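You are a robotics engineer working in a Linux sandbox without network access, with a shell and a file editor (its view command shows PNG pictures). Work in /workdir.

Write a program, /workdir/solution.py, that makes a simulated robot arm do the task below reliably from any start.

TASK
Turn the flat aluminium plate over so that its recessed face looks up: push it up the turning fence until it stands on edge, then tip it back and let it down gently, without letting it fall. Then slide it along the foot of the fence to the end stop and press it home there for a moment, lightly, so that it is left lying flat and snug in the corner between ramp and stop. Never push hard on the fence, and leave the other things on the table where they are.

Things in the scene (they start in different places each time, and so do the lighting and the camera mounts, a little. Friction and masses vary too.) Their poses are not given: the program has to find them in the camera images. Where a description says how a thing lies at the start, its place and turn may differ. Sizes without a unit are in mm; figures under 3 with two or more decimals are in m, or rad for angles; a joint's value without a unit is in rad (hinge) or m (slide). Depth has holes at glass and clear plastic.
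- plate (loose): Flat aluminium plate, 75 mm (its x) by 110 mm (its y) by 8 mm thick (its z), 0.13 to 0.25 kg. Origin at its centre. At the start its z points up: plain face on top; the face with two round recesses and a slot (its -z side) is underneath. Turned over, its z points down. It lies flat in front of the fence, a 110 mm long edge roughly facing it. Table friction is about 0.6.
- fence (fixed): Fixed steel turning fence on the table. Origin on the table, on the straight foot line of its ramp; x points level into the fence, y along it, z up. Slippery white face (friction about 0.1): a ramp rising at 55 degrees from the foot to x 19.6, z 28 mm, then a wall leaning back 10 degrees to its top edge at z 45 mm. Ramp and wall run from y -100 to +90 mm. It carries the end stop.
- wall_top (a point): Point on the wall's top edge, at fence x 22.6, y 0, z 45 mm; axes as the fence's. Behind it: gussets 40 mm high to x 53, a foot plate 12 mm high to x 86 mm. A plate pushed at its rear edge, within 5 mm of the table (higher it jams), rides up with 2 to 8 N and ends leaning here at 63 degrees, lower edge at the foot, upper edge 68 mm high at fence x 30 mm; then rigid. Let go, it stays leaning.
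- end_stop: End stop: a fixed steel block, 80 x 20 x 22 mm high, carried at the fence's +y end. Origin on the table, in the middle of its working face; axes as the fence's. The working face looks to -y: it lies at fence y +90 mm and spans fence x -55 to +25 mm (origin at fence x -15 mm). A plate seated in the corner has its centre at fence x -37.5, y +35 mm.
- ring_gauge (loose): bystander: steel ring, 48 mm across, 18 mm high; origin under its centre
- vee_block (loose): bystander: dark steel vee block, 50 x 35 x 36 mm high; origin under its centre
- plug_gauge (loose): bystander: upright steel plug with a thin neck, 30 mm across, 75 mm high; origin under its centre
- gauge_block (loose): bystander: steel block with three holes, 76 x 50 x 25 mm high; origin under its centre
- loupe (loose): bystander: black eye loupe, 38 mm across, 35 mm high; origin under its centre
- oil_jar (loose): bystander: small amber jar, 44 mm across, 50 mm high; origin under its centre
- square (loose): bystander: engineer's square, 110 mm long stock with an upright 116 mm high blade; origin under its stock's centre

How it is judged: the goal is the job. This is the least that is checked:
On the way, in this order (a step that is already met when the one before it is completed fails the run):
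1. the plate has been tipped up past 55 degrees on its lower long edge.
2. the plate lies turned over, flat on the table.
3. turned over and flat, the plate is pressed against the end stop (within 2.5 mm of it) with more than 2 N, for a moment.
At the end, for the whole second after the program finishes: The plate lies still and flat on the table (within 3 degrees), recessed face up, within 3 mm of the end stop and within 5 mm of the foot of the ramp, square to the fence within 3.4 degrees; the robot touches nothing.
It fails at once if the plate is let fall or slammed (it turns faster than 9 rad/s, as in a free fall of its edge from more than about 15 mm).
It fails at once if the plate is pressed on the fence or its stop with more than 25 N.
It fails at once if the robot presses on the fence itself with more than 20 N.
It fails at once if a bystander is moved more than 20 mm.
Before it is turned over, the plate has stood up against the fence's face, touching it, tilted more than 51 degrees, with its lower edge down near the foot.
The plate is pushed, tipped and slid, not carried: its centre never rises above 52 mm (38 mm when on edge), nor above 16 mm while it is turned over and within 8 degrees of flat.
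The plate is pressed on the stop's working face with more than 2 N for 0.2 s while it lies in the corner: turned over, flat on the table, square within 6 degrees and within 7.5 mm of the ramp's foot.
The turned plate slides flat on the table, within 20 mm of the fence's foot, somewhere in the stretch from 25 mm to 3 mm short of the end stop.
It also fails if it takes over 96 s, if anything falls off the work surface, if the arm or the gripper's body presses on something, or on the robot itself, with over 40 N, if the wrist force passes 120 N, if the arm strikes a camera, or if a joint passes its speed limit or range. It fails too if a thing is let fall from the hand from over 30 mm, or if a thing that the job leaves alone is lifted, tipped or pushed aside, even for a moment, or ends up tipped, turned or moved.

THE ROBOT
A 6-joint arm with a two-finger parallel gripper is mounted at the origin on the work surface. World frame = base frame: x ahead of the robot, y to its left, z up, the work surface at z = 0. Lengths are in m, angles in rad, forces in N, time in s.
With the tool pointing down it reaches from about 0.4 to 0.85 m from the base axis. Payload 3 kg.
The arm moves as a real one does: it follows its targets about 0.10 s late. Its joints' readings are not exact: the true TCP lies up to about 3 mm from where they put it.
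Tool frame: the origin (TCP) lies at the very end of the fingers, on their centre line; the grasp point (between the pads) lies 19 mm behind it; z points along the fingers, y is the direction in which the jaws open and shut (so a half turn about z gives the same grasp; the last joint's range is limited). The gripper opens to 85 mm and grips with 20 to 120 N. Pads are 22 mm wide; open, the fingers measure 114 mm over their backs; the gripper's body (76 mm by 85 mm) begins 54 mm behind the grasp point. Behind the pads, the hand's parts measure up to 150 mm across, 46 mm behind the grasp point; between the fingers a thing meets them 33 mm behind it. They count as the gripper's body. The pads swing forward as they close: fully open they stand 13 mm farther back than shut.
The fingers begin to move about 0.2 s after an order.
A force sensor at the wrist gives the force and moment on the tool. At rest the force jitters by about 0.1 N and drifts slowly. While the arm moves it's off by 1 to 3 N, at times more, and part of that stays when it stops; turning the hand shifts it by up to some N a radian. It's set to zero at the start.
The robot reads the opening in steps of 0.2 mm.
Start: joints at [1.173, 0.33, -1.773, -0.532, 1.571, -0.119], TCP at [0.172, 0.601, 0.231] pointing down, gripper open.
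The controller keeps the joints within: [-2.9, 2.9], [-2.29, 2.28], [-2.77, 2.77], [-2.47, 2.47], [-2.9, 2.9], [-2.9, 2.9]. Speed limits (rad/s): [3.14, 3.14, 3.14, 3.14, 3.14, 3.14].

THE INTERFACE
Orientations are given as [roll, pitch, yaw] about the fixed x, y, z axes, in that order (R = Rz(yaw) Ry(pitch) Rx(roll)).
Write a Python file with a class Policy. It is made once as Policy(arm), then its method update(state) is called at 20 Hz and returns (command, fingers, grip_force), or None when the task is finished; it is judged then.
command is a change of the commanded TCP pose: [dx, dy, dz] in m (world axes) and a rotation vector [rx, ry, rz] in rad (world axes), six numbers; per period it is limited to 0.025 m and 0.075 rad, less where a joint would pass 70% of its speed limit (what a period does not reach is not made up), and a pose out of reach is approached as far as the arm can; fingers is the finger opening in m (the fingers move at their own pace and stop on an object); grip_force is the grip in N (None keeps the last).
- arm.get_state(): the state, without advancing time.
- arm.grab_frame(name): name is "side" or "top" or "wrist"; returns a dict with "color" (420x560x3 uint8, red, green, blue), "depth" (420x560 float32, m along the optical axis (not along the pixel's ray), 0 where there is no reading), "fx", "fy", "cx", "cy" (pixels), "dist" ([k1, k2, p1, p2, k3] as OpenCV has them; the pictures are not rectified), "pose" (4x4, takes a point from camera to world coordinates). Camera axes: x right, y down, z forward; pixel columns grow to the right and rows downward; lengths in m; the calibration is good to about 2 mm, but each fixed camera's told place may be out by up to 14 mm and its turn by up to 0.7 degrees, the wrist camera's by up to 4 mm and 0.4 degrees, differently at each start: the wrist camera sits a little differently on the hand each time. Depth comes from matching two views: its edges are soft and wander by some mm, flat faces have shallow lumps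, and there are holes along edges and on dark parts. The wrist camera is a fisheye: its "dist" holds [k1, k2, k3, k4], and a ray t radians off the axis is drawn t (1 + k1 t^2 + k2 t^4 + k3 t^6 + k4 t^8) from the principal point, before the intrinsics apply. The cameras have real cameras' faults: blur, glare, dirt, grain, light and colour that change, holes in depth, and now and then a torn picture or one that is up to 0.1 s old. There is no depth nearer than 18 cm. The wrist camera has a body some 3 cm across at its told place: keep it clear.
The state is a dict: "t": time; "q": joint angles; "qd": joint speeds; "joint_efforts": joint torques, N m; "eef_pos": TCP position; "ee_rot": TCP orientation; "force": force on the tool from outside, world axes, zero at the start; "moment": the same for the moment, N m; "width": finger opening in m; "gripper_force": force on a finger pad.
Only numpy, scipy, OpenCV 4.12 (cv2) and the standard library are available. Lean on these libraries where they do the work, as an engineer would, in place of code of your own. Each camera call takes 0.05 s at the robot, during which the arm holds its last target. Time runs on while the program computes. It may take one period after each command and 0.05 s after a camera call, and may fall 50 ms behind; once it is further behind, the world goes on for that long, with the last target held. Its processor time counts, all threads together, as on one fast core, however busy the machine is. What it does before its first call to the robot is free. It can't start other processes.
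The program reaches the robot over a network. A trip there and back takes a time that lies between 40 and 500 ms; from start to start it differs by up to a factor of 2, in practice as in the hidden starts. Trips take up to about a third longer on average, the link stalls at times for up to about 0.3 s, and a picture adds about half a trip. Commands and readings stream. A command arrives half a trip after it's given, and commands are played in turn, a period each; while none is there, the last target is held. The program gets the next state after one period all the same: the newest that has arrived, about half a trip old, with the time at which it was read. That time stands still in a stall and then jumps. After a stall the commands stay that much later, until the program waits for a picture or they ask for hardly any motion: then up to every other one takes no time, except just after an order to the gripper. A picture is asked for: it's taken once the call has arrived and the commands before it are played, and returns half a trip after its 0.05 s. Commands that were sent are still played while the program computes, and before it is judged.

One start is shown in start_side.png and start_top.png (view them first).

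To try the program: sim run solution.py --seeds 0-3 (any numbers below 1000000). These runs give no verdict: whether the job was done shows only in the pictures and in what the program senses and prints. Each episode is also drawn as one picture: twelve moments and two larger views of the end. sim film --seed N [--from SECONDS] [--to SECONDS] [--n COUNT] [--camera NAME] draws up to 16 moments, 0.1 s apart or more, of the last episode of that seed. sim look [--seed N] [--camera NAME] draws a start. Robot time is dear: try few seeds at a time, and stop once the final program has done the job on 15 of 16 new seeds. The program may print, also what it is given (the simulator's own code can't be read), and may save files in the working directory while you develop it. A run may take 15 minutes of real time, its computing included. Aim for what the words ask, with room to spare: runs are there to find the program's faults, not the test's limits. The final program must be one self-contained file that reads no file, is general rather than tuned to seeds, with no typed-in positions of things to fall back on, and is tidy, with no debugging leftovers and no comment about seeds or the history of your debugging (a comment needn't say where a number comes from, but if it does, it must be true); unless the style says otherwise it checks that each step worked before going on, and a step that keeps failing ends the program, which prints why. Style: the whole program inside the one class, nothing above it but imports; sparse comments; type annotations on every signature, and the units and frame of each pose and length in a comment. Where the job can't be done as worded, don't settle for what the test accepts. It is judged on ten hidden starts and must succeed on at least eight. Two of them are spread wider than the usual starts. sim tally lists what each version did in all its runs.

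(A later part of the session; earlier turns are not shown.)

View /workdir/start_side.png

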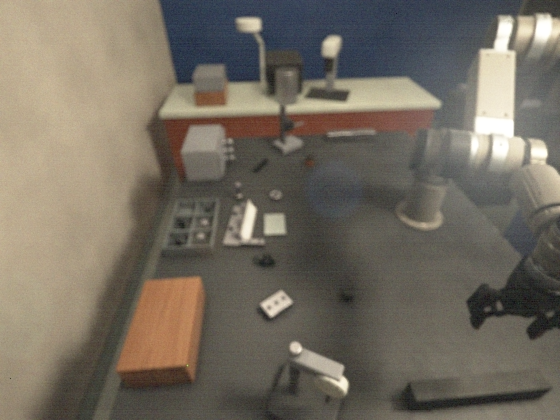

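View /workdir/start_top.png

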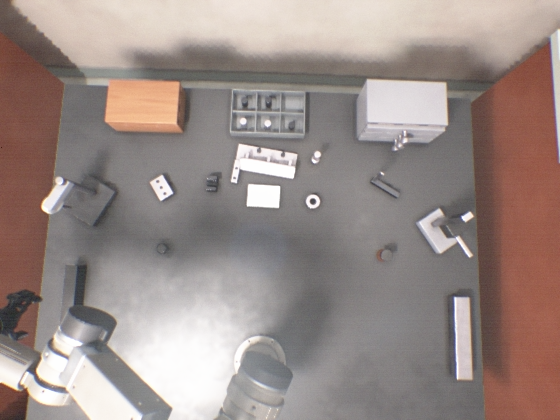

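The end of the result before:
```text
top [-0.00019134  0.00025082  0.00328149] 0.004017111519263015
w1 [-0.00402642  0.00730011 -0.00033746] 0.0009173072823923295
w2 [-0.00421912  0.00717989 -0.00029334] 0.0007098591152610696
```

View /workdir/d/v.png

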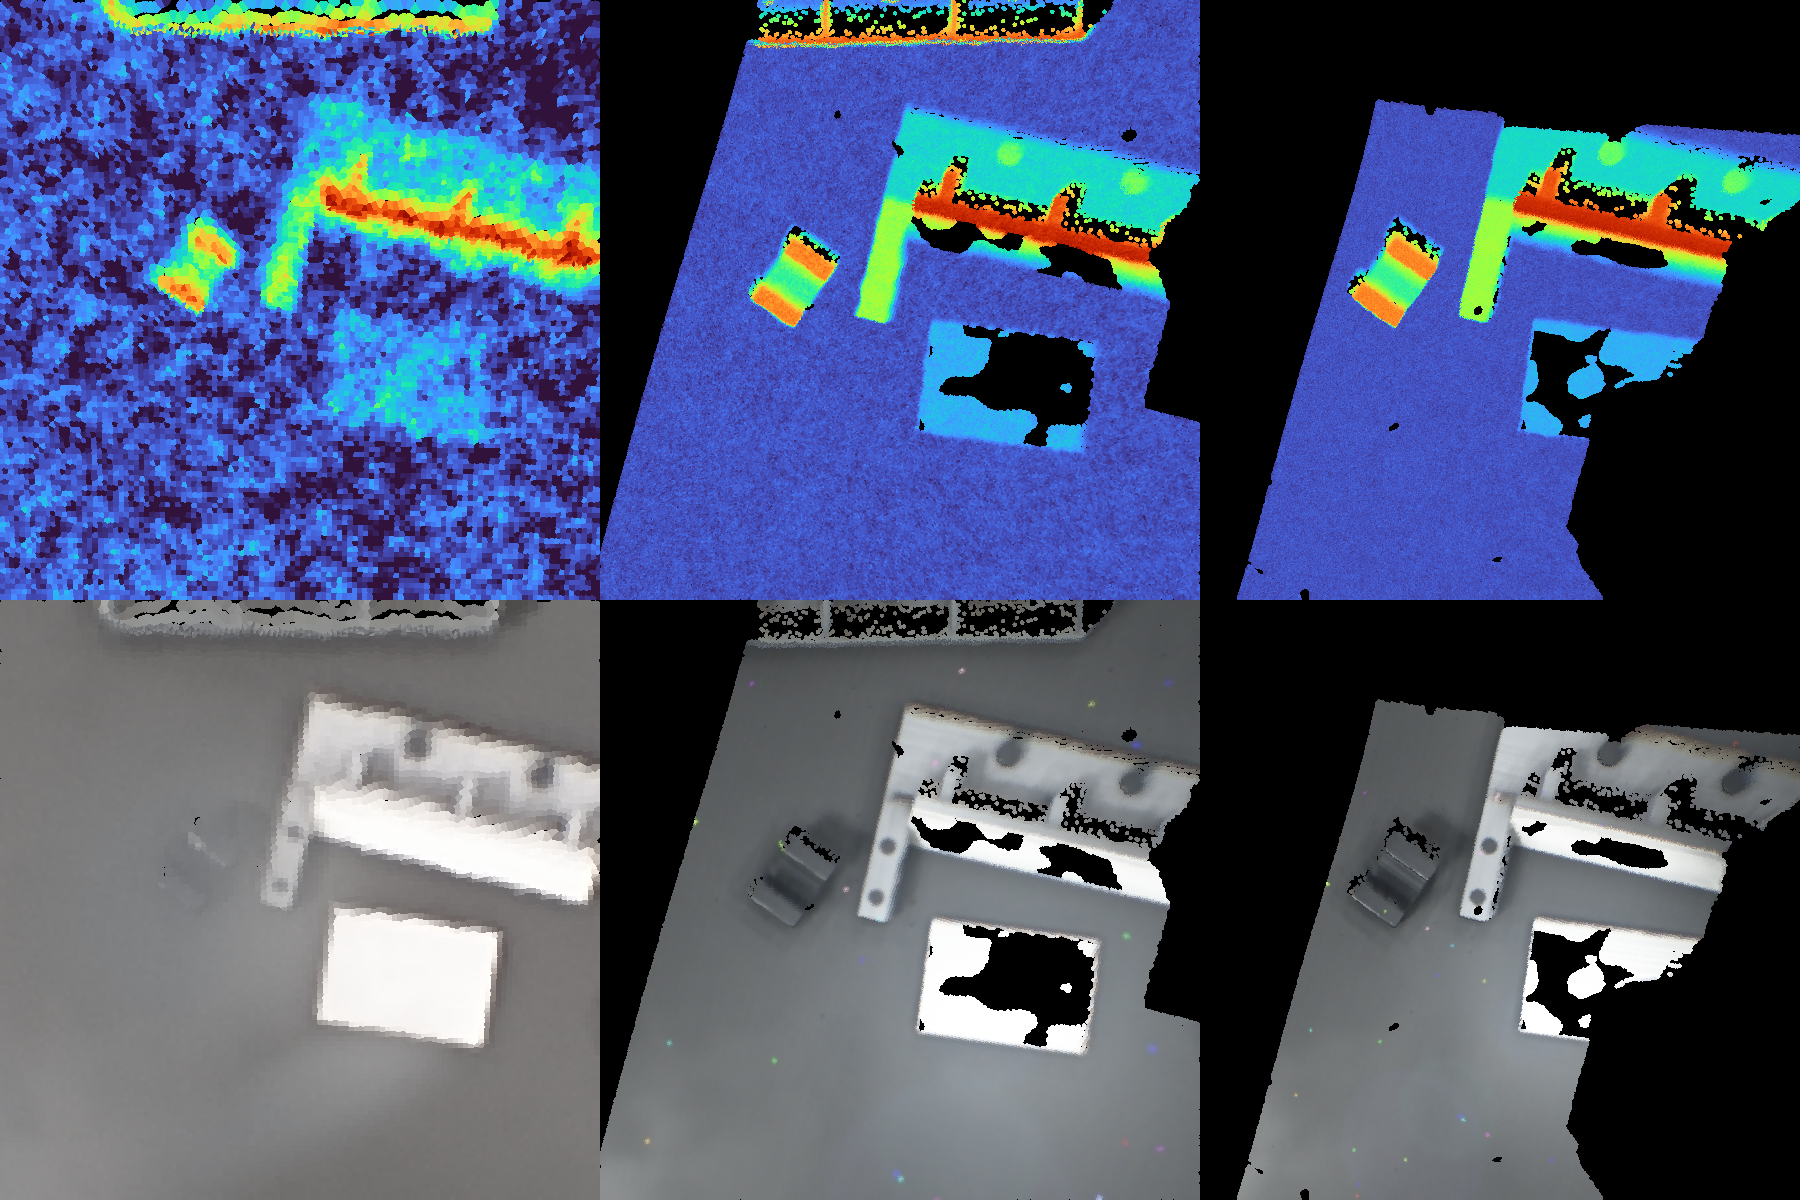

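```bash
cd /workdir; cat > solution.py <<'E'
from typing import Any, Callable, Generator, Optional, Sequence

import cv2
import numpy as np
from scipy import ndimage, optimize
from scipy.spatial.transform import Rotation


class Policy:
    """Turns the plate over at the fence and seats it against the end stop.

    Lengths are in m, angles in rad, forces in N, times in s. The fence frame has its origin
    on the ramp's foot line, x into the fence, y towards the stop and z up from the table.
    A planar pose is (x, y, yaw).
    """

    WIDTH, LENGTH, THICK = 0.075, 0.110, 0.008  # m, along the plate's x, y, z
    STOP_Y = 0.090  # m, fence frame: the stop's working face
    LEAN = np.radians(63)  # rad from the table: the plate resting on the wall
    PAD_HALF, PAD_THICK = 0.011, 0.007  # m, along tool x and tool y
    PUSH_GAP, SLIDE_GAP = 0.050, 0.034  # m, finger openings along tool y
    PERIOD = 0.05
    GRIP = 40.0

    def __init__(self, arm: Any) -> None:
        self.arm = arm
        self.state = arm.get_state()
        self.stalled = False
        self.pos = np.array(self.state["eef_pos"], float)  # m, world: commanded TCP
        self.rot = Rotation.from_euler("xyz", self.state["ee_rot"])  # world: commanded tool
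        self.gap = 0.085  # m, commanded finger opening
        self.fence = np.zeros(3)  # planar pose (m, rad), world; set by the cameras
        self.table = 0.0  # m, world z of the table as the arm feels it
        self.script = self.job()

    def update(self, state: dict) -> Optional[tuple]:
        self.stalled = state["t"] <= self.state["t"]
        self.state = state
        try:
            return next(self.script, None)
        except RuntimeError as fault:
            print(f"Giving up: {fault}")
            return None

    # ---- the job

    def job(self) -> Generator:
        plate = yield from self.survey()
        yield from self.push_up(plate)
        yield from self.turn_over(plate[1])
        plate = yield from self.inspect()
        yield from self.seat(plate)
        plate = yield from self.inspect()

    def survey(self) -> Generator:
        points = self.cloud("top")
        reach = np.hypot(points[:, 0], points[:, 1])
        points = points[(reach > 0.3) & (reach < 0.95) & (points[:, 0] > 0.2)]
        self.fence = self.search(points, self.fence_height, np.radians(np.arange(-60, 61, 6)), 0.006, 0.02)
        print("coarse", self.fence)
        self.gap = 0.085
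        yield from self.move(self.pos + [0, 0, 0.07], self.rot)
        yield from self.go([-0.075, 0, 0.25], speed=0.35)
        yield from self.rest()
        points = self.cloud("wrist")
        self.fence, fit = self.refine(points, self.fence_height, self.fence)
        print("fine", self.fence, fit)
        return self.find_plate(points)

    def inspect(self) -> Generator:
        self.gap = 0.085
        yield from self.go([-0.06, 0.02, 0.17])
        yield from self.rest()
        points = self.cloud("wrist")
        print("fence again", self.refine(points, self.fence_height, self.fence))
        return self.find_plate(points)

    def push_up(self, plate: np.ndarray) -> Generator:
        self.gap = self.PUSH_GAP
        x, y, yaw = plate
        back = self.WIDTH / 2 + self.PAD_HALF
        ahead = np.array([np.cos(yaw), np.sin(yaw)])
        start = plate[:2] - (back + 0.012) * ahead
        yield from self.go([*start, 0.04], yaw)
        yield from self.go([*start, 0.007], yaw, speed=0.08)
        yield from self.probe([0, 0, -1], 0.014, 0.005, 4.0)
        yield from self.rest()
        self.table = self.state["eef_pos"][2] + self.setback(self.gap)
        print("table", self.table, self.pos)
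        yield from self.go([*start, 0.0025], yaw)
        yield from self.go([*(plate[:2] - back * ahead), 0.0025], yaw, speed=0.02)
        yield from self.go([-self.WIDTH - self.PAD_HALF - 0.005, y, 0.0025], speed=0.03)
        yield from self.probe([1, 0, 0], self.WIDTH - 0.003, 0.02, 13.0)
        yield from self.probe([1, 0, 0], 0.016, 0.004, 7.0)
        yield from self.rest()
        yield from self.go([-0.04, y, 0.004], speed=0.03)
        yield from self.go([-0.05, y, 0.15])
        yield from self.rest()
        self.cloud("wrist")

    def turn_over(self, y: float) -> Generator:
        entry, tilt, self.gap = self.cage(self.LEAN, y)
        yield from self.go(entry + [0, 0, 0.04], np.pi / 2, tilt)
        yield from self.go(entry, np.pi / 2, tilt, speed=0.04)
        for angle in np.linspace(self.LEAN, np.radians(183), 200):
            tips, tilt, self.gap = self.cage(angle, y)
            yield self.command(*self.tool_pose(tips, np.pi / 2, tilt))
        yield from self.go(tips + [-0.014, 0, 0], np.pi / 2, tilt, speed=0.006)
        yield from self.go(tips + [-0.016, 0, 0.08], np.pi / 2, tilt)

    def cage(self, angle: float, y: float) -> tuple:
        degrees = np.degrees(angle)
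        tilt = np.radians(np.interp(degrees, [85, 125], [0, 25]))
        gap = np.interp(degrees, [63, 85, 110, 160], [0.027, 0.015, 0.015, 0.046])
        along = np.array([np.cos(angle), 0, np.sin(angle)])
        plain = np.array([-np.sin(angle), 0, np.cos(angle)])
        corner = self.WIDTH * along + self.THICK * (plain if degrees < 90 else np.array([-1, 0, 0]))
        down = np.array([np.sin(tilt), 0, -np.cos(tilt)])
        jaw = np.array([np.cos(tilt), 0, np.sin(tilt)])
        offset = np.interp(degrees, [63, 90, 100], [0, 0.003, gap / 2])
        tips = corner + 0.013 * down + offset * jaw + [0, y, 0]
        lowest = tips[2] - (gap / 2 + self.PAD_THICK) * np.sin(tilt)
        tips -= down * max(0.001 - lowest, 0) / np.cos(tilt)
        return tips, tilt, gap

    def seat(self, plate: np.ndarray) -> Generator:
        self.gap = self.PUSH_GAP
        x, y, yaw = plate
        back = self.WIDTH / 2 + self.PAD_HALF
        yield from self.go([x - back - 0.01, y, 0.03])
        yield from self.go([x - back - 0.01, y, 0.0025], speed=0.06)
        yield from self.go([-self.WIDTH / 2 - back, y, 0.0025], speed=0.015)
        yield from self.go([x - back - 0.01, y, 0.0025], speed=0.03)
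        yield from self.go([x - back - 0.01, y, 0.05])
        self.gap = self.SLIDE_GAP
        y0 = y - self.LENGTH / 2 - self.PAD_HALF - 0.01
        yield from self.go([-0.039, y0, 0.04], np.pi / 2)
        yield from self.go([-0.039, y0, 0.0025], np.pi / 2, speed=0.06)
        yield from self.probe([0, 1, 0], self.STOP_Y - self.LENGTH - self.PAD_HALF - 0.008 - y0, 0.02, 8.0)
        yield from self.probe([0, 1, 0], 0.018, 0.003, 5.0)
        yield from self.rest(0.8)
        yield from self.go([-0.039, -0.045, 0.0025], np.pi / 2, speed=0.03)
        yield from self.go([-0.039, -0.045, 0.08], np.pi / 2)

    # ---- motion

    @staticmethod
    def setback(gap: float) -> float:
        """How far (m, along tool -z) the fingertips stand behind the TCP at an opening (m)."""
        return 0.013 * (gap / 0.085) ** 2.7

    def tool_pose(self, tips: Sequence[float], turn: float, tilt: float) -> tuple:
        """World TCP pose (m) that puts the middle of the fingertips at tips (m, fence frame).

        At turn 0 the jaws open along the fence; tilt points the fingers towards it.
        """
        frame = Rotation.from_euler("z", self.fence[2])
        rot = frame * Rotation.from_euler("xzy", [np.pi, turn, -tilt])
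        pos = frame.apply(tips) + [*self.fence[:2], self.table]
        return pos + rot.apply([0, 0, self.setback(self.gap)]), rot

    def command(self, pos: np.ndarray, rot: Rotation) -> tuple:
        """One period's order, taking the TCP target to pos (m, world) and rot (world)."""
        change = [*(pos - self.pos), *(rot * self.rot.inv()).as_rotvec()]
        self.pos, self.rot = pos, rot
        return change, self.gap, self.GRIP

    def move(self, pos: np.ndarray, rot: Rotation, speed: float = 0.18) -> Generator:
        """Smooth straight move of the TCP to pos (m, world) at a mean speed in m/s."""
        start, start_rot = self.pos, self.rot
        turn = (rot * start_rot.inv()).as_rotvec()
        duration = max(np.linalg.norm(pos - start) / speed, np.linalg.norm(turn) / 0.85, 0.3)
        steps = int(np.ceil(duration / self.PERIOD))
        for share in (1 - np.cos(np.linspace(0, np.pi, steps + 1)[1:])) / 2:
            yield self.command(start + share * (pos - start), Rotation.from_rotvec(share * turn) * start_rot)

    def go(self, tips: Sequence[float], turn: float = 0.0, tilt: float = 0.0, speed: float = 0.18) -> Generator:
        yield from self.move(*self.tool_pose(tips, turn, tilt), speed)

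    def rest(self, duration: float = 0.5) -> Generator:
        end = self.state["t"] + duration
        while self.state["t"] < end or np.abs(self.state["qd"]).max() > 0.02:
            yield self.command(self.pos, self.rot)

    def probe(self, direction: Sequence[float], distance: float, speed: float, limit: float) -> Generator:
        way = Rotation.from_euler("z", self.fence[2]).apply(direction)
        yield from self.rest(0.4)
        zero = self.state["force"]
        while distance > 0:
            if (zero - self.state["force"]) @ way > limit:
                return True
            step = min(speed * self.PERIOD, distance)
            distance -= step
            yield self.command(self.pos + step * way, self.rot)
        return False

    # ---- vision

    @staticmethod
    def to_local(points: np.ndarray, pose: np.ndarray) -> np.ndarray:
        """Points (m) in the frame of a planar pose (m, rad) given in the points' own frame."""
        return (points - [pose[0], pose[1], 0]) @ Rotation.from_euler("z", pose[2]).as_matrix()

    @staticmethod
    def fence_height(x: np.ndarray, y: np.ndarray) -> np.ndarray:
        """Height (m) of the fence and its stop over x, y (m, fence frame)."""
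        wall = np.interp(x, [0, 0.0196, 0.0226, 0.032], [0, 0.028, 0.045, 0.044], right=0)
        foot = 0.012 * ((x > 0.02) & (x < 0.086) & (y > -0.1) & (y < 0.11))
        stop = 0.022 * ((x > -0.055) & (x < 0.025) & (y > 0.09) & (y < 0.11))
        return np.maximum.reduce([wall * ((y > -0.1) & (y < 0.09)), foot, stop])

    def plate_height(self, x: np.ndarray, y: np.ndarray) -> np.ndarray:
        """Height (m) of the lying plate over x, y (m, plate frame)."""
        return self.THICK * ((np.abs(x) < self.WIDTH / 2) & (np.abs(y) < self.LENGTH / 2))

    def cloud(self, camera: str) -> np.ndarray:
        """A camera's depth points (m, world), levelled so that the table lies at z = 0."""
        frame = self.arm.grab_frame(camera)
        matrix = np.array([[frame["fx"], 0, frame["cx"]], [0, frame["fy"], frame["cy"]], [0, 0, 1]])
        rows, cols = np.nonzero(frame["depth"] > 0)
        keep = (rows + cols) % 2 == 0
        rows, cols = rows[keep], cols[keep]
        undistort = cv2.fisheye.undistortPoints if camera == "wrist" else cv2.undistortPoints
        rays = undistort(np.c_[cols, rows].astype(float)[:, None], matrix, np.asarray(frame["dist"]))[:, 0]
        rays = np.c_[rays, np.ones(len(rays))] * frame["depth"][rows, cols, None]
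        eye = frame["pose"][:3, 3]
        rays = rays @ frame["pose"][:3, :3].T
        table = rays[np.abs(rays[:, 2] + eye[2]) < 0.03][::10]
        design = np.c_[table[:, :2], np.ones(len(table))]
        error = table[:, 2] - np.median(table[:, 2])
        for _ in range(8):
            flat = np.abs(error) < 3 * np.median(np.abs(error))
            plane = np.linalg.lstsq(design[flat], table[flat, 2], rcond=None)[0]
            error = table[:, 2] - design @ plane
        level = Rotation.from_rotvec([-plane[1], plane[0], 0])
        return rays @ level.as_matrix().T + [eye[0], eye[1], -plane[2]]

    def search(self, points: np.ndarray, model: Callable, yaws: np.ndarray, cell: float, scale: float) -> np.ndarray:
        """Planar pose (m, rad, the points' frame) where a height model explains most, on a grid of cell m."""
        points = points[points[:, 2] > -0.02]
        half = int(0.14 / cell)
        corner = points[:, :2].min(axis=0) - half * cell
        index = np.rint((points[:, :2] - corner) / cell).astype(int)
        height = np.zeros(index.max(axis=0) + half + 1, np.float32)
        seen = height.copy()
        height[tuple(index.T)] = np.minimum(points[:, 2], 0.08)
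        seen[tuple(index.T)] = 1
        x, y = np.mgrid[-half:half + 1, -half:half + 1] * cell
        best, pose = -np.inf, np.zeros(3)
        top = model(x, y).max()
        levels = np.linspace(0, top, int(np.ceil(top / 0.012)) + 1)
        near = [seen * np.exp(-((height - level) / (0.6 * levels[1])) ** 2).astype(np.float32) for level in levels]
        for yaw in yaws:
            shape = model(x * np.cos(yaw) + y * np.sin(yaw), y * np.cos(yaw) - x * np.sin(yaw))
            layer = np.rint(shape / levels[1])
            rim = ndimage.binary_dilation(layer > 0, iterations=3) & (layer == 0)
            score = cv2.matchTemplate(near[0] - seen, rim.astype(np.float32), cv2.TM_CCORR)
            for k in range(1, len(levels)):
                score += cv2.matchTemplate(near[k] - near[0], (layer == k).astype(np.float32), cv2.TM_CCORR)
            _, peak, _, (col, row) = cv2.minMaxLoc(score)
            if peak > best:
                best, pose = peak, np.array([*(corner + (np.array([row, col]) + half) * cell), yaw])
        return pose

    def refine(self, points: np.ndarray, model: Callable, pose: np.ndarray) -> tuple:
        """Fits a height model's planar pose (m, rad, the points' frame); also gives the share of points that agree."""
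        cell, half = 0.001, 150  # m, cells
        shape = model(*(np.mgrid[-half:half, -half:half] + 0.5) * cell)

        def sample(image: np.ndarray, where: np.ndarray, at: np.ndarray) -> np.ndarray:
            index = self.to_local(where, at)[:, :2].T / cell + half - 0.5
            return ndimage.map_coordinates(image, index, order=1)

        for blur, count in ((5.0, 2000), (1.2, 8000)):
            soft = cv2.GaussianBlur(shape, (0, 0), blur)
            close = points[sample(cv2.GaussianBlur(shape, (0, 0), blur + 2), points, pose) > 1e-5]
            close = close[::len(close) // count + 1]
            pose = optimize.least_squares(
                lambda at: sample(soft, close, at) - close[:, 2], pose,
                loss="cauchy", f_scale=0.002 * blur, x_scale=[0.001, 0.001, 0.01], max_nfev=25, ftol=1e-5).x
        expected = sample(shape, close, pose)
        agree = np.abs(expected - close[:, 2])[expected > 0.005] < 0.004
        return pose, agree.sum() / max(len(agree), 200)

    def find_plate(self, points: np.ndarray) -> np.ndarray:
        points = self.to_local(points, self.fence)
        x, y, z = points.T
        on_stop = (x > -0.058) & (y > self.STOP_Y - 0.002)
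        points = points[(x < -0.001) & (x > -0.25) & (np.abs(y) < 0.18) & ~on_stop]
        pose = self.search(points, self.plate_height, np.radians(np.arange(-45, 46, 5)), 0.004, 0.004)
        pose, fit = self.refine(points, self.plate_height, pose)
        print("plate", pose, fit)
        return pose
E
cat > wrap.txt <<'E'

import pickle, time
np.set_printoptions(precision=4, suppress=True, linewidth=150)
Base = Policy
class Spy:
    def __init__(s, arm): s.a=arm; s.frames=[]
    def get_state(s): return s.a.get_state()
    def grab_frame(s, n):
        f=s.a.grab_frame(n); s.frames.append((n,f)); return f
class Policy(Base):
    def __init__(s, arm):
        super().__init__(Spy(arm)); s.log=[]
    def update(s, st):
        try: r=super().update(st)
        except Exception:
            import traceback; print(traceback.format_exc()); r=None
        g=s.script; names=[]
        while g is not None and getattr(g,'gi_frame',None) is not None:
            names.append('%s:%d'%(g.gi_code.co_name,g.gi_frame.f_lineno)); g=g.gi_yieldfrom
        if not s.log:
            s.name='d/run_%d'%(abs(s.arm.frames[0][1]['pose'][0,3])*1e6); print('LOG',s.name); s.fh=open(s.name+'.pkl','wb'); s.nf=0
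        s.log.append(1)
        pickle.dump(('s',st,s.pos,s.rot.as_quat(),s.gap,s.fence.copy(),s.table,names),s.fh)
        while s.nf<len(s.arm.frames): pickle.dump(('f',)+s.arm.frames[s.nf],s.fh); s.nf+=1
        s.fh.flush()
        return r
E
cat > go.sh <<'E'
cat solution.py wrap.txt > dev.py; sim run dev.py --seeds $1
E
cat > lg.py <<'E'
import pickle,sys,numpy as np
from scipy.spatial.transform import Rotation as R
def load(p):
    S=[];F=[];fh=open(p,'rb')
    while 1:
        try:r=pickle.load(fh)
        except Exception:break
        (S if r[0]=='s' else F).append(r[1:])
    return S,F
if __name__=='__main__':
    S,F=load('d/run_%s.pkl'%sys.argv[1]);a,b,k=float(sys.argv[2]),float(sys.argv[3]),int(sys.argv[4])
    f=lambda v,p=1:' '.join('%6.*f'%(p,x) for x in v)
    for st,pos,q,gap,fe,tb,n in S[::k]:
        if a<=st['t']<=b:
            M=R.from_euler('z',fe[2]).as_matrix();o=[fe[0],fe[1],0]
            print('%5.2f'%st['t'],'c',f((pos-o)@M*1e3),'m',f((st['eef_pos']-o)@M*1e3),'F',f(st['force']@M),'w%.1f'%(st['width']*1e3),' '.join(n[1:3]))
E
sh go.sh 0
```

```text
seed 0: stopped at 31.27 s: the force at the wrist passed 120 N (31.27 s, 0.05 s of it while the program computed)
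  peaks (forces smoothed over 0.04 s; joint_speed as a share of its limit): {'wrist_N': 120.39, 'joint_speed': 0.42}
  printed:
    coarse [ 0.626  -0.0948 -0.2094]
    LOG d/run_349019
    fine [ 0.615  -0.0947 -0.2257] 0.8922721545569089
    plate [-0.0788  0.0022  0.0884] 0.9978824775013234
    table -1.2711194242894658e-05 [ 0.4787 -0.0666 -0.0059]
seed 0 drawn, picture: /workdir/pics/film_2_0.png
1 run
```

```bash
cd /workdir; python3 lg.py 349019 7 32 3
```

View /workdir/pics/film_2_0.png

```text
 7.05 c -139.1   -3.2   -4.1 m -151.0   10.2   -1.1 F    1.1   -0.9    0.0 w50.0 push_up:86 probe:194
 7.19 c -139.1   -3.2   -4.9 m -151.0   10.2   -1.8 F    1.1   -0.7    0.1 w50.0 push_up:86 probe:194
 7.35 c -139.1   -3.2   -5.6 m -151.0   10.2   -2.6 F    1.3   -0.7    0.1 w50.0 push_up:86 probe:194
 7.50 c -139.1   -3.2   -5.9 m -150.9   10.3   -3.0 F   -9.8   -0.8   17.8 w50.0 push_up:87 rest:183
 7.65 c -139.1   -3.2   -5.9 m -150.8   10.3   -3.1 F  -17.5   -2.3   28.1 w50.0 push_up:87 rest:183
 7.79 c -139.1   -3.2   -5.9 m -150.8   10.3   -3.1 F  -17.7   -2.2   27.9 w50.0 push_up:87 rest:183
 7.95 c -139.1   -3.2   -5.5 m -150.8   10.3   -3.1 F  -17.7   -2.2   28.0 w50.0 push_up:90 go:178
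 8.10 c -139.1   -3.2   -1.9 m -150.7   10.3   -3.1 F  -17.7   -2.0   28.1 w50.0 push_up:90 go:178
 8.24 c -138.9   -3.2   -0.6 m -150.4   10.3   -2.4 F    2.1   -1.1    1.0 w50.0 push_up:91 go:178
 8.40 c -136.1   -2.9   -0.6 m -150.1   10.3    0.0 F    1.1   -1.1    0.3 w50.0 push_up:91 go:178
 8.55 c -131.6   -2.5   -0.6 m -150.2   10.3    0.2 F    0.8   -0.9   -0.2 w50.0 push_up:91 go:178
 8.70 c -128.0   -2.2   -0.6 m -145.4   10.1    0.8 F    1.1   -1.2    0.1 w50.0 push_up:91 go:178
 8.85 c -127.0   -2.1   -0.6 m -140.9    9.9    1.2 F    1.0   -0.8   -0.3 w50.0 push_up:92 go:178
 9.00 c -124.9   -1.8   -0.6 m -139.0    9.8    1.3 F    1.0   -1.2    0.1 w50.0 push_up:92 go:178
 9.15 c -120.6   -1.3   -0.6 m -137.5    9.8    1.4 F    1.1   -1.0    0.0 w50.0 push_up:92 go:178
 9.30 c -114.7   -0.6   -0.6 m -133.8   10.6    1.5 F    1.1   -1.2   -0.1 w50.0 push_up:92 go:178
 9.45 c -107.9    0.2   -0.6 m -128.2   12.0    1.9 F    1.0   -1.0    0.1 w50.0 push_up:92 go:178
 9.60 c -101.4    0.9   -0.6 m -122.2   13.1    2.4 F    0.2   -1.3    0.5 w50.0 push_up:92 go:178
 9.74 c  -95.9    1.6   -0.6 m -117.0   13.8    3.0 F   -0.2   -1.2    0.0 w50.0 push_up:92 go:178
 9.90 c  -92.3    2.0   -0.6 m -109.9   14.6    3.8 F   -1.4   -1.0    1.7 w50.0 push_up:92 go:178
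10.04 c  -91.0    2.2   -0.6 m -105.6   15.2    3.3 F   -9.4   -1.2   13.3 w50.0 push_up:92 go:178
10.20 c  -91.0    2.2   -0.6 m -102.6   15.6    3.3 F   -9.0   -1.2   13.4 w50.0 push_up:93 probe:187
10.35 c  -91.0    2.2   -0.6 m -101.9   15.6    3.2 F   -9.0   -1.5   13.6 w50.0 push_up:93 probe:187
10.50 c  -90.0    2.2   -0.6 m -101.9   15.6    3.3 F   -9.1   -1.4   13.9 w50.0 push_up:93 probe:194
10.65 c  -87.0    2.2   -0.6 m -101.6   15.6    3.3 F   -8.0   -1.1   12.3 w50.0 push_up:93 probe:194
10.80 c  -84.0    2.2   -0.6 m  -98.9   15.6    3.3 F   -8.9   -1.0   13.2 w50.0 push_up:93 probe:194
10.95 c  -81.0    2.2   -0.6 m  -95.9   15.5    3.3 F   -8.4   -0.7   12.8 w50.0 push_up:93 probe:194
11.10 c  -78.0    2.2   -0.6 m  -92.9   15.4    3.3 F   -8.4   -1.1   12.3 w50.0 push_up:93 probe:194
11.25 c  -75.0    2.2   -0.6 m  -89.8   15.3    3.3 F   -8.4   -0.7   12.1 w50.0 push_up:93 probe:194
11.40 c  -72.0    2.2   -0.6 m  -86.8   15.3    3.3 F   -8.3   -0.9   11.9 w50.0 push_up:93 probe:194
11.54 c  -69.0    2.2   -0.6 m  -84.0   15.2    3.3 F   -7.9   -0.8   11.4 w50.0 push_up:93 probe:194
11.70 c  -66.0    2.2   -0.6 m  -81.3   15.2    3.1 F  -16.6   -1.6   18.0 w50.0 push_up:93 probe:194
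11.85 c  -63.0    2.2   -0.6 m  -78.3   15.5    3.1 F  -12.5   -2.6   14.0 w50.0 push_up:93 probe:194
12.00 c  -60.0    2.2   -0.6 m  -75.3   15.8    3.1 F  -10.3   -1.4   11.6 w50.0 push_up:93 probe:194
12.15 c  -57.0    2.2   -0.6 m  -72.2   15.9    3.1 F   -8.3   -1.0    9.6 w50.0 push_up:93 probe:194
12.30 c  -54.0    2.2   -0.6 m  -69.2   15.9    3.0 F   -7.4   -0.7    7.6 w50.0 push_up:93 probe:194
12.44 c  -51.0    2.2   -0.6 m  -66.4   15.9    3.0 F   -6.1   -0.7    6.2 w50.0 push_up:93 probe:194
12.60 c  -48.0    2.2   -0.6 m  -63.2   15.9    2.9 F   -4.0   -0.6    4.5 w50.0 push_up:93 probe:194
12.75 c  -45.0    2.2   -0.6 m  -60.5   15.9    2.7 F  -11.0   -1.2    7.9 w50.0 push_up:93 probe:194
12.90 c  -42.0    2.2   -0.6 m  -57.6   15.9    2.6 F   -5.3   -0.8    3.0 w50.0 push_up:93 probe:194
13.05 c  -39.0    2.2   -0.6 m  -54.5   15.9    2.5 F   -2.6   -1.2    0.7 w50.0 push_up:93 probe:194
13.19 c  -36.0    2.2   -0.6 m  -51.7   15.8    2.1 F   -3.7   -0.8    2.8 w50.0 push_up:93 probe:194
13.35 c  -33.0    2.2   -0.6 m  -48.5   15.7    1.9 F   -2.1   -1.1    2.7 w50.0 push_up:93 probe:194
13.50 c  -30.0    2.2   -0.6 m  -45.6   15.6    1.7 F   -3.9   -0.8    4.5 w50.0 push_up:93 probe:194
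13.65 c  -27.0    2.2   -0.6 m  -42.7   15.6    1.5 F   -3.8   -1.1    4.6 w50.0 push_up:93 probe:194
13.79 c  -24.0    2.2   -0.6 m  -40.0   15.5    1.4 F   -3.3   -1.2    4.2 w50.0 push_up:93 probe:194
13.95 c  -21.0    2.2   -0.6 m  -36.9   15.4    1.3 F   -2.9   -0.9    2.7 w50.0 push_up:93 probe:194
14.10 c  -19.0    2.2   -0.6 m  -33.9   15.4    1.3 F   -1.6   -0.8    1.4 w50.0 push_up:94 probe:187
14.25 c  -19.0    2.2   -0.6 m  -31.2   15.3    1.3 F   -0.6   -1.0    0.1 w50.0 push_up:94 probe:187
14.40 c  -19.0    2.2   -0.6 m  -30.9   15.4    1.3 F   -0.4   -1.9    0.0 w50.0 push_up:94 probe:187
14.54 c  -18.6    2.2   -0.6 m  -30.9   15.8    1.4 F    0.2   -2.0    0.7 w50.0 push_up:94 probe:194
14.70 c  -18.0    2.2   -0.6 m  -30.9   15.9    1.4 F   -0.7   -2.0    0.2 w50.0 push_up:94 probe:194
14.85 c  -17.4    2.2   -0.6 m  -30.0   15.9    1.7 F   -0.7   -1.2   -0.1 w50.0 push_up:94 probe:194
15.00 c  -16.8    2.2   -0.6 m  -29.5   15.9    1.4 F   -4.5   -1.1    5.5 w50.0 push_up:94 probe:194
15.15 c  -16.2    2.2   -0.6 m  -28.9   15.9    1.4 F   -4.6   -1.1    5.3 w50.0 push_up:94 probe:194
15.29 c  -15.6    2.2   -0.6 m  -28.4   15.9    1.4 F   -4.1   -1.0    4.9 w50.0 push_up:94 probe:194
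15.45 c  -15.0    2.2   -0.6 m  -27.7   15.9    1.4 F   -3.6   -1.0    4.4 w50.0 push_up:94 probe:194
15.60 c  -14.4    2.2   -0.6 m  -27.2   15.9    1.3 F   -3.1   -1.5    3.8 w50.0 push_up:94 probe:194
15.75 c  -13.8    2.2   -0.6 m  -26.6   15.8    1.4 F   -2.4   -1.1    2.9 w50.0 push_up:94 probe:194
15.89 c  -13.2    2.2   -0.6 m  -26.0   15.8    1.3 F   -2.2   -1.0    2.2 w50.0 push_up:94 probe:194
16.05 c  -12.6    2.2   -0.6 m  -25.4   15.8    1.3 F   -1.8   -1.0    1.5 w50.0 push_up:94 probe:194
16.20 c  -12.0    2.2   -0.6 m  -24.8   15.8    1.3 F   -1.3   -1.0    0.7 w50.0 push_up:94 probe:194
16.35 c  -11.4    2.2   -0.6 m  -24.1   15.8    1.4 F   -1.1   -1.0    0.4 w50.0 push_up:94 probe:194
16.50 c  -10.8    2.2   -0.6 m  -23.6   15.8    1.3 F   -0.6   -0.9   -0.2 w50.0 push_up:94 probe:194
16.65 c  -10.2    2.2   -0.6 m  -23.2   15.8    1.4 F   -0.7   -0.9   -0.2 w50.0 push_up:94 probe:194
16.80 c   -9.6    2.2   -0.6 m  -22.6   15.7    1.4 F   -0.6   -0.8   -0.3 w50.0 push_up:94 probe:194
16.95 c   -9.0    2.2   -0.6 m  -22.0   15.7    1.4 F   -0.4   -1.1   -0.4 w50.0 push_up:94 probe:194
17.10 c   -8.4    2.2   -0.6 m  -21.4   15.7    1.4 F   -0.4   -0.8   -0.1 w50.0 push_up:94 probe:194
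17.24 c   -7.8    2.2   -0.6 m  -20.8   15.7    1.4 F   -0.5   -1.0   -0.2 w50.0 push_up:94 probe:194
17.39 c   -7.2    2.2   -0.6 m  -20.2   15.7    1.4 F   -0.3   -1.2   -0.3 w50.0 push_up:94 probe:194
17.55 c   -6.6    2.2   -0.6 m  -19.6   15.7    1.4 F   -0.5   -1.2   -0.7 w50.0 push_up:94 probe:194
17.69 c   -6.0    2.2   -0.6 m  -19.0   15.6    1.4 F   -0.7   -1.3   -0.7 w50.0 push_up:94 probe:194
17.84 c   -5.4    2.2   -0.6 m  -18.4   15.7    1.4 F   -0.7   -1.0   -0.6 w50.0 push_up:94 probe:194
18.00 c   -4.8    2.2   -0.6 m  -17.7   15.6    1.4 F   -0.7   -0.9   -0.4 w50.0 push_up:94 probe:194
18.15 c   -4.2    2.2   -0.6 m  -17.1   15.6    1.4 F   -0.5   -1.0   -0.5 w50.0 push_up:94 probe:194
18.30 c   -3.6    2.2   -0.6 m  -16.5   15.6    1.4 F   -0.2   -1.1   -0.5 w50.0 push_up:94 probe:194
18.45 c   -3.0    2.2   -0.6 m  -16.0   15.6    1.4 F   -0.6   -1.3   -0.4 w50.0 push_up:94 probe:194
18.60 c   -3.0    2.2   -0.6 m  -15.4   15.6    1.3 F   -2.2   -1.2    0.3 w50.0 push_up:95 rest:183
18.75 c   -3.0    2.2   -0.6 m  -15.2   15.6    1.2 F   -6.2   -1.1    3.0 w50.0 push_up:95 rest:183
18.90 c   -3.0    2.2   -0.6 m  -15.2   15.6    1.2 F   -6.4   -1.2    3.0 w50.0 push_up:95 rest:183
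19.05 c   -3.1    2.2   -0.6 m  -15.3   15.6    1.2 F   -6.2   -1.2    3.1 w50.0 push_up:96 go:178
19.20 c   -5.3    2.2   -0.5 m  -15.2   15.6    1.2 F   -6.3   -1.2    3.1 w50.0 push_up:96 go:178
19.35 c   -9.7    2.2   -0.3 m  -15.2   15.6    1.2 F   -6.4   -1.1    3.1 w50.0 push_up:96 go:178
19.50 c  -15.8    2.2   -0.1 m  -18.8   15.7   -0.8 F    1.5   -0.8    0.1 w50.0 push_up:96 go:178
19.65 c  -22.7    2.2    0.2 m  -25.7   15.8   -1.2 F    1.3   -0.5    0.3 w50.0 push_up:96 go:178
19.80 c  -29.4    2.2    0.5 m  -32.2   16.0    0.6 F    1.1   -0.8   -0.0 w50.0 push_up:96 go:178
19.94 c  -35.0    2.2    0.7 m  -38.6   16.1    1.7 F    1.1   -1.2    0.0 w50.0 push_up:96 go:178
20.10 c  -38.7    2.2    0.8 m  -45.1   16.3    2.4 F    1.4   -1.2   -0.1 w50.0 push_up:96 go:178
20.25 c  -40.0    2.2    0.9 m  -49.6   16.3    2.7 F    1.1   -1.1   -0.2 w50.0 push_up:96 go:178
20.39 c  -40.7    2.2   11.8 m  -51.7   16.4    2.9 F    1.3   -1.2    0.1 w50.0 push_up:97 go:178
20.54 c  -42.8    2.2   41.3 m  -50.7   16.4    9.2 F    1.7   -1.0    0.2 w50.0 push_up:97 go:178
20.70 c  -45.5    2.2   80.6 m  -52.3   16.4   32.6 F    1.8   -0.9   -1.4 w50.0 push_up:97 go:178
20.85 c  -48.0    2.2  117.9 m  -54.5   16.5   69.1 F    1.5   -1.3    0.5 w50.0 push_up:97 go:178
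21.00 c  -49.7    2.2  142.0 m  -60.0   16.6  105.8 F    0.8   -1.5    0.5 w50.0 push_up:97 go:178
21.15 c  -50.0    2.2  146.9 m  -63.5   16.7  134.4 F    1.5   -0.7    1.0 w50.0 push_up:98 rest:183
21.30 c  -50.0    2.2  146.9 m  -64.0   16.7  146.7 F    0.8   -0.4    0.2 w50.0 push_up:98 rest:183
21.45 c  -50.0    2.2  146.9 m  -63.2   16.6  147.9 F    1.2   -0.8   -0.0 w50.0 push_up:98 rest:183
21.59 c  -50.0    2.2  146.9 m  -62.5   16.0  148.5 F    1.2   -0.8   -0.3 w50.0 push_up:98 rest:183
21.90 c  -49.4    2.2  146.5 m  -62.0   15.5  148.9 F    1.2   -0.7   -0.2 w50.0 turn_over:103 go:178
22.05 c  -46.6    2.2  144.7 m  -61.6   15.5  149.3 F    1.0   -0.8   -0.1 w50.0 turn_over:103 go:178
22.20 c  -41.5    2.2  141.3 m  -59.1   15.5  150.7 F    1.0   -0.7   -0.2 w38.0 turn_over:103 go:178
22.35 c  -34.4    2.2  136.7 m  -55.5   15.4  147.5 F    0.7   -0.2   -0.0 w27.0 turn_over:103 go:178
22.50 c  -25.9    2.2  131.2 m  -49.8   15.3  142.6 F    0.7   -0.8    0.4 w27.0 turn_over:103 go:178
22.65 c  -16.4    2.2  125.0 m  -41.6   15.1  137.4 F    0.3   -0.7    0.3 w27.0 turn_over:103 go:178
22.80 c   -6.7    2.2  118.7 m  -32.4   14.9  131.5 F    0.6    0.1   -0.3 w27.0 turn_over:103 go:178
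22.95 c    2.8    2.2  112.5 m  -22.6   14.6  125.3 F   -0.2    0.2    0.1 w27.0 turn_over:103 go:178
23.10 c   11.3    2.2  107.0 m  -13.0   14.4  119.2 F   -0.3    0.6    0.3 w27.0 turn_over:103 go:178
23.25 c   18.4    2.2  102.4 m   -4.0   14.2  113.5 F    0.2   -0.0    0.3 w27.0 turn_over:103 go:178
23.40 c   23.5    2.2   99.1 m    3.5   14.0  108.5 F    0.1    0.2    0.2 w27.0 turn_over:103 go:178
23.55 c   26.4    2.2   97.2 m    9.5   13.9  104.9 F    0.5    0.4   -0.1 w27.0 turn_over:103 go:178
23.70 c   26.9    2.2   96.6 m   13.2   13.8  102.7 F   -0.8   -0.0    0.3 w27.0 turn_over:104 go:178
23.81 c   26.9    2.2   93.4 m   14.3   13.8  101.3 F    0.0    0.3   -0.3 w27.0 turn_over:104 go:178
24.00 c   26.9    2.2   86.9 m   15.2   13.7   98.5 F   -0.4    0.0   -0.1 w27.0 turn_over:104 go:178
24.06 c   26.9    2.2   78.4 m   15.5   13.7   97.1 F   -0.3    0.2   -0.5 w27.0 turn_over:104 go:178
24.06 c   26.9    2.2   69.6 m   15.5   13.7   97.1 F   -0.3    0.2   -0.5 w27.0 turn_over:104 go:178
24.45 c   26.9    2.2   62.2 m   17.4   13.7   89.0 F   -0.5   -0.3    0.5 w27.0 turn_over:104 go:178
24.60 c   26.9    2.2   57.7 m   16.2   14.3   79.7 F   -0.2    0.4    0.5 w27.0 turn_over:104 go:178
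24.75 c   26.9    2.2   56.9 m   15.5   15.1   70.4 F   -0.8   -0.1   -0.3 w27.0 turn_over:107
24.90 c   24.9    2.2   57.7 m   16.2   15.2   64.5 F    0.4    0.1    5.5 w27.0 turn_over:107
25.04 c   22.8    2.2   58.5 m   15.4   15.3   59.9 F    0.1   -0.2    1.7 w27.0 turn_over:107
25.20 c   20.7    2.2   59.2 m   14.4   15.3   58.8 F    7.3    0.4    8.8 w27.0 turn_over:107
25.35 c   18.6    2.2   59.9 m   13.7   15.3   58.9 F   15.2    0.9   20.1 w26.3 turn_over:107
25.50 c   16.5    2.2   60.5 m   12.3   15.4   60.2 F   16.9    1.1   23.4 w25.3 turn_over:107
25.65 c   14.4    2.2   61.0 m   10.7   15.4   61.6 F   17.7    1.0   26.6 w24.3 turn_over:107
25.80 c   12.2    2.2   61.4 m    9.1   15.4   62.9 F   18.2    0.9   29.9 w23.3 turn_over:107
25.95 c   10.1    2.2   61.7 m    7.5   15.4   64.0 F   19.2    1.0   33.4 w22.3 turn_over:107
26.10 c    7.9    2.2   62.0 m    5.9   15.5   65.1 F   19.6    0.9   37.2 w21.4 turn_over:107
26.25 c    5.7    2.2   62.1 m    4.2   15.5   66.1 F   19.8    0.7   40.3 w20.4 turn_over:107
26.40 c    3.5    2.2   62.3 m    2.6   15.6   67.1 F   20.0    0.5   44.0 w19.4 turn_over:107
26.55 c    1.4    2.2   62.3 m    0.9   15.6   68.0 F   20.0    0.6   47.7 w18.4 turn_over:107
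26.70 c   -0.6    2.2   62.3 m   -0.8   15.6   68.7 F   19.7    0.8   51.9 w17.4 turn_over:107
26.85 c   -2.5    2.2   62.2 m   -2.4   15.7   69.5 F   19.2    0.3   56.3 w16.5 turn_over:107
26.92 c   -4.4    2.2   62.1 m   -3.2   15.7   69.8 F   19.4    0.5   57.8 w16.1 turn_over:107
27.15 c   -5.7    2.2   62.2 m   -6.7   15.8   70.9 F   14.0   -0.2   50.3 w15.3 turn_over:107
27.30 c   -7.0    2.2   62.2 m   -8.9   15.8   71.5 F   11.0   -0.2   44.1 w15.1 turn_over:107
27.45 c   -8.3    2.2   62.2 m  -10.5   15.8   71.7 F    9.9   -0.3   46.2 w15.1 turn_over:107
27.60 c   -9.6    2.2   62.2 m  -11.9   15.9   71.9 F    8.8   -1.4   46.8 w15.1 turn_over:107
27.75 c  -10.9    2.2   62.2 m  -13.3   15.9   72.0 F    8.0   -1.9   47.5 w15.1 turn_over:107
27.90 c  -12.6    2.2   62.0 m  -14.6   15.9   72.0 F    7.5   -2.2   48.3 w15.1 turn_over:107
28.05 c  -14.7    2.2   61.7 m  -16.0   16.0   72.1 F    6.5   -2.3   49.6 w15.1 turn_over:107
28.20 c  -16.8    2.2   61.3 m  -17.4   16.0   72.0 F    5.6   -3.9   50.2 w15.1 turn_over:107
28.35 c  -18.9    2.2   60.9 m  -19.3   16.1   72.0 F    4.9   -4.5   53.0 w15.1 turn_over:107
28.42 c  -20.9    2.2   60.4 m  -20.1   16.1   72.1 F    4.0   -4.9   54.7 w15.1 turn_over:107
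28.42 c  -22.9    2.2   59.8 m  -20.1   16.1   72.1 F    4.0   -4.9   54.7 w15.1 turn_over:107
28.79 c  -24.4    2.2   59.3 m  -24.8   16.2   71.8 F    1.5   -6.4   61.9 w15.1 turn_over:107
28.95 c  -25.8    2.2   58.8 m  -26.7   16.2   71.7 F    0.1   -7.4   64.2 w15.1 turn_over:107
29.09 c  -27.2    2.2   58.2 m  -28.5   16.2   71.5 F   -0.8   -9.1   66.1 w15.1 turn_over:107
29.25 c  -28.6    2.2   57.6 m  -30.1   16.2   71.2 F   -1.5  -10.4   68.2 w15.5 turn_over:107
29.39 c  -30.0    2.2   56.9 m  -31.5   16.3   70.9 F   -1.5  -10.4   69.0 w16.5 turn_over:107
29.55 c  -31.4    2.2   56.2 m  -33.1   16.3   70.4 F   -1.6  -10.0   70.2 w17.6 turn_over:107
29.69 c  -32.7    2.2   55.4 m  -34.5   16.4   70.0 F   -1.7  -11.4   71.4 w18.8 turn_over:107
29.85 c  -34.0    2.2   54.6 m  -36.0   16.5   69.4 F   -2.5  -12.2   73.5 w20.0 turn_over:107
30.00 c  -35.3    2.2   53.5 m  -37.5   16.5   68.9 F   -3.7  -12.5   75.2 w21.0 turn_over:107
30.15 c  -36.7    2.2   52.3 m  -38.9   16.6   68.3 F   -4.8  -14.1   77.8 w22.1 turn_over:107
30.15 c  -38.0    2.2   50.9 m  -38.9   16.6   68.3 F   -4.8  -14.1   77.8 w22.1 turn_over:107
30.44 c  -39.2    2.2   49.6 m  -41.4   16.6   67.2 F   -6.4  -14.0   85.1 w24.5 turn_over:107
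30.60 c  -40.4    2.2   48.1 m  -42.4   16.6   66.7 F   -7.5  -14.3   90.8 w25.5 turn_over:107
30.75 c  -41.6    2.2   46.6 m  -43.2   16.6   66.3 F   -9.1  -14.2   97.0 w26.7 turn_over:107
30.90 c  -42.7    2.2   45.1 m  -44.0   16.7   65.8 F   -9.8  -14.7  103.6 w27.8 turn_over:107
31.05 c  -43.7    2.2   43.5 m  -44.7   16.7   65.3 F  -10.8  -14.8  110.2 w29.0 turn_over:107
31.20 c  -44.7    2.2   41.8 m  -45.4   16.7   64.8 F  -11.7  -15.0  117.5 w30.2 turn_over:107
```

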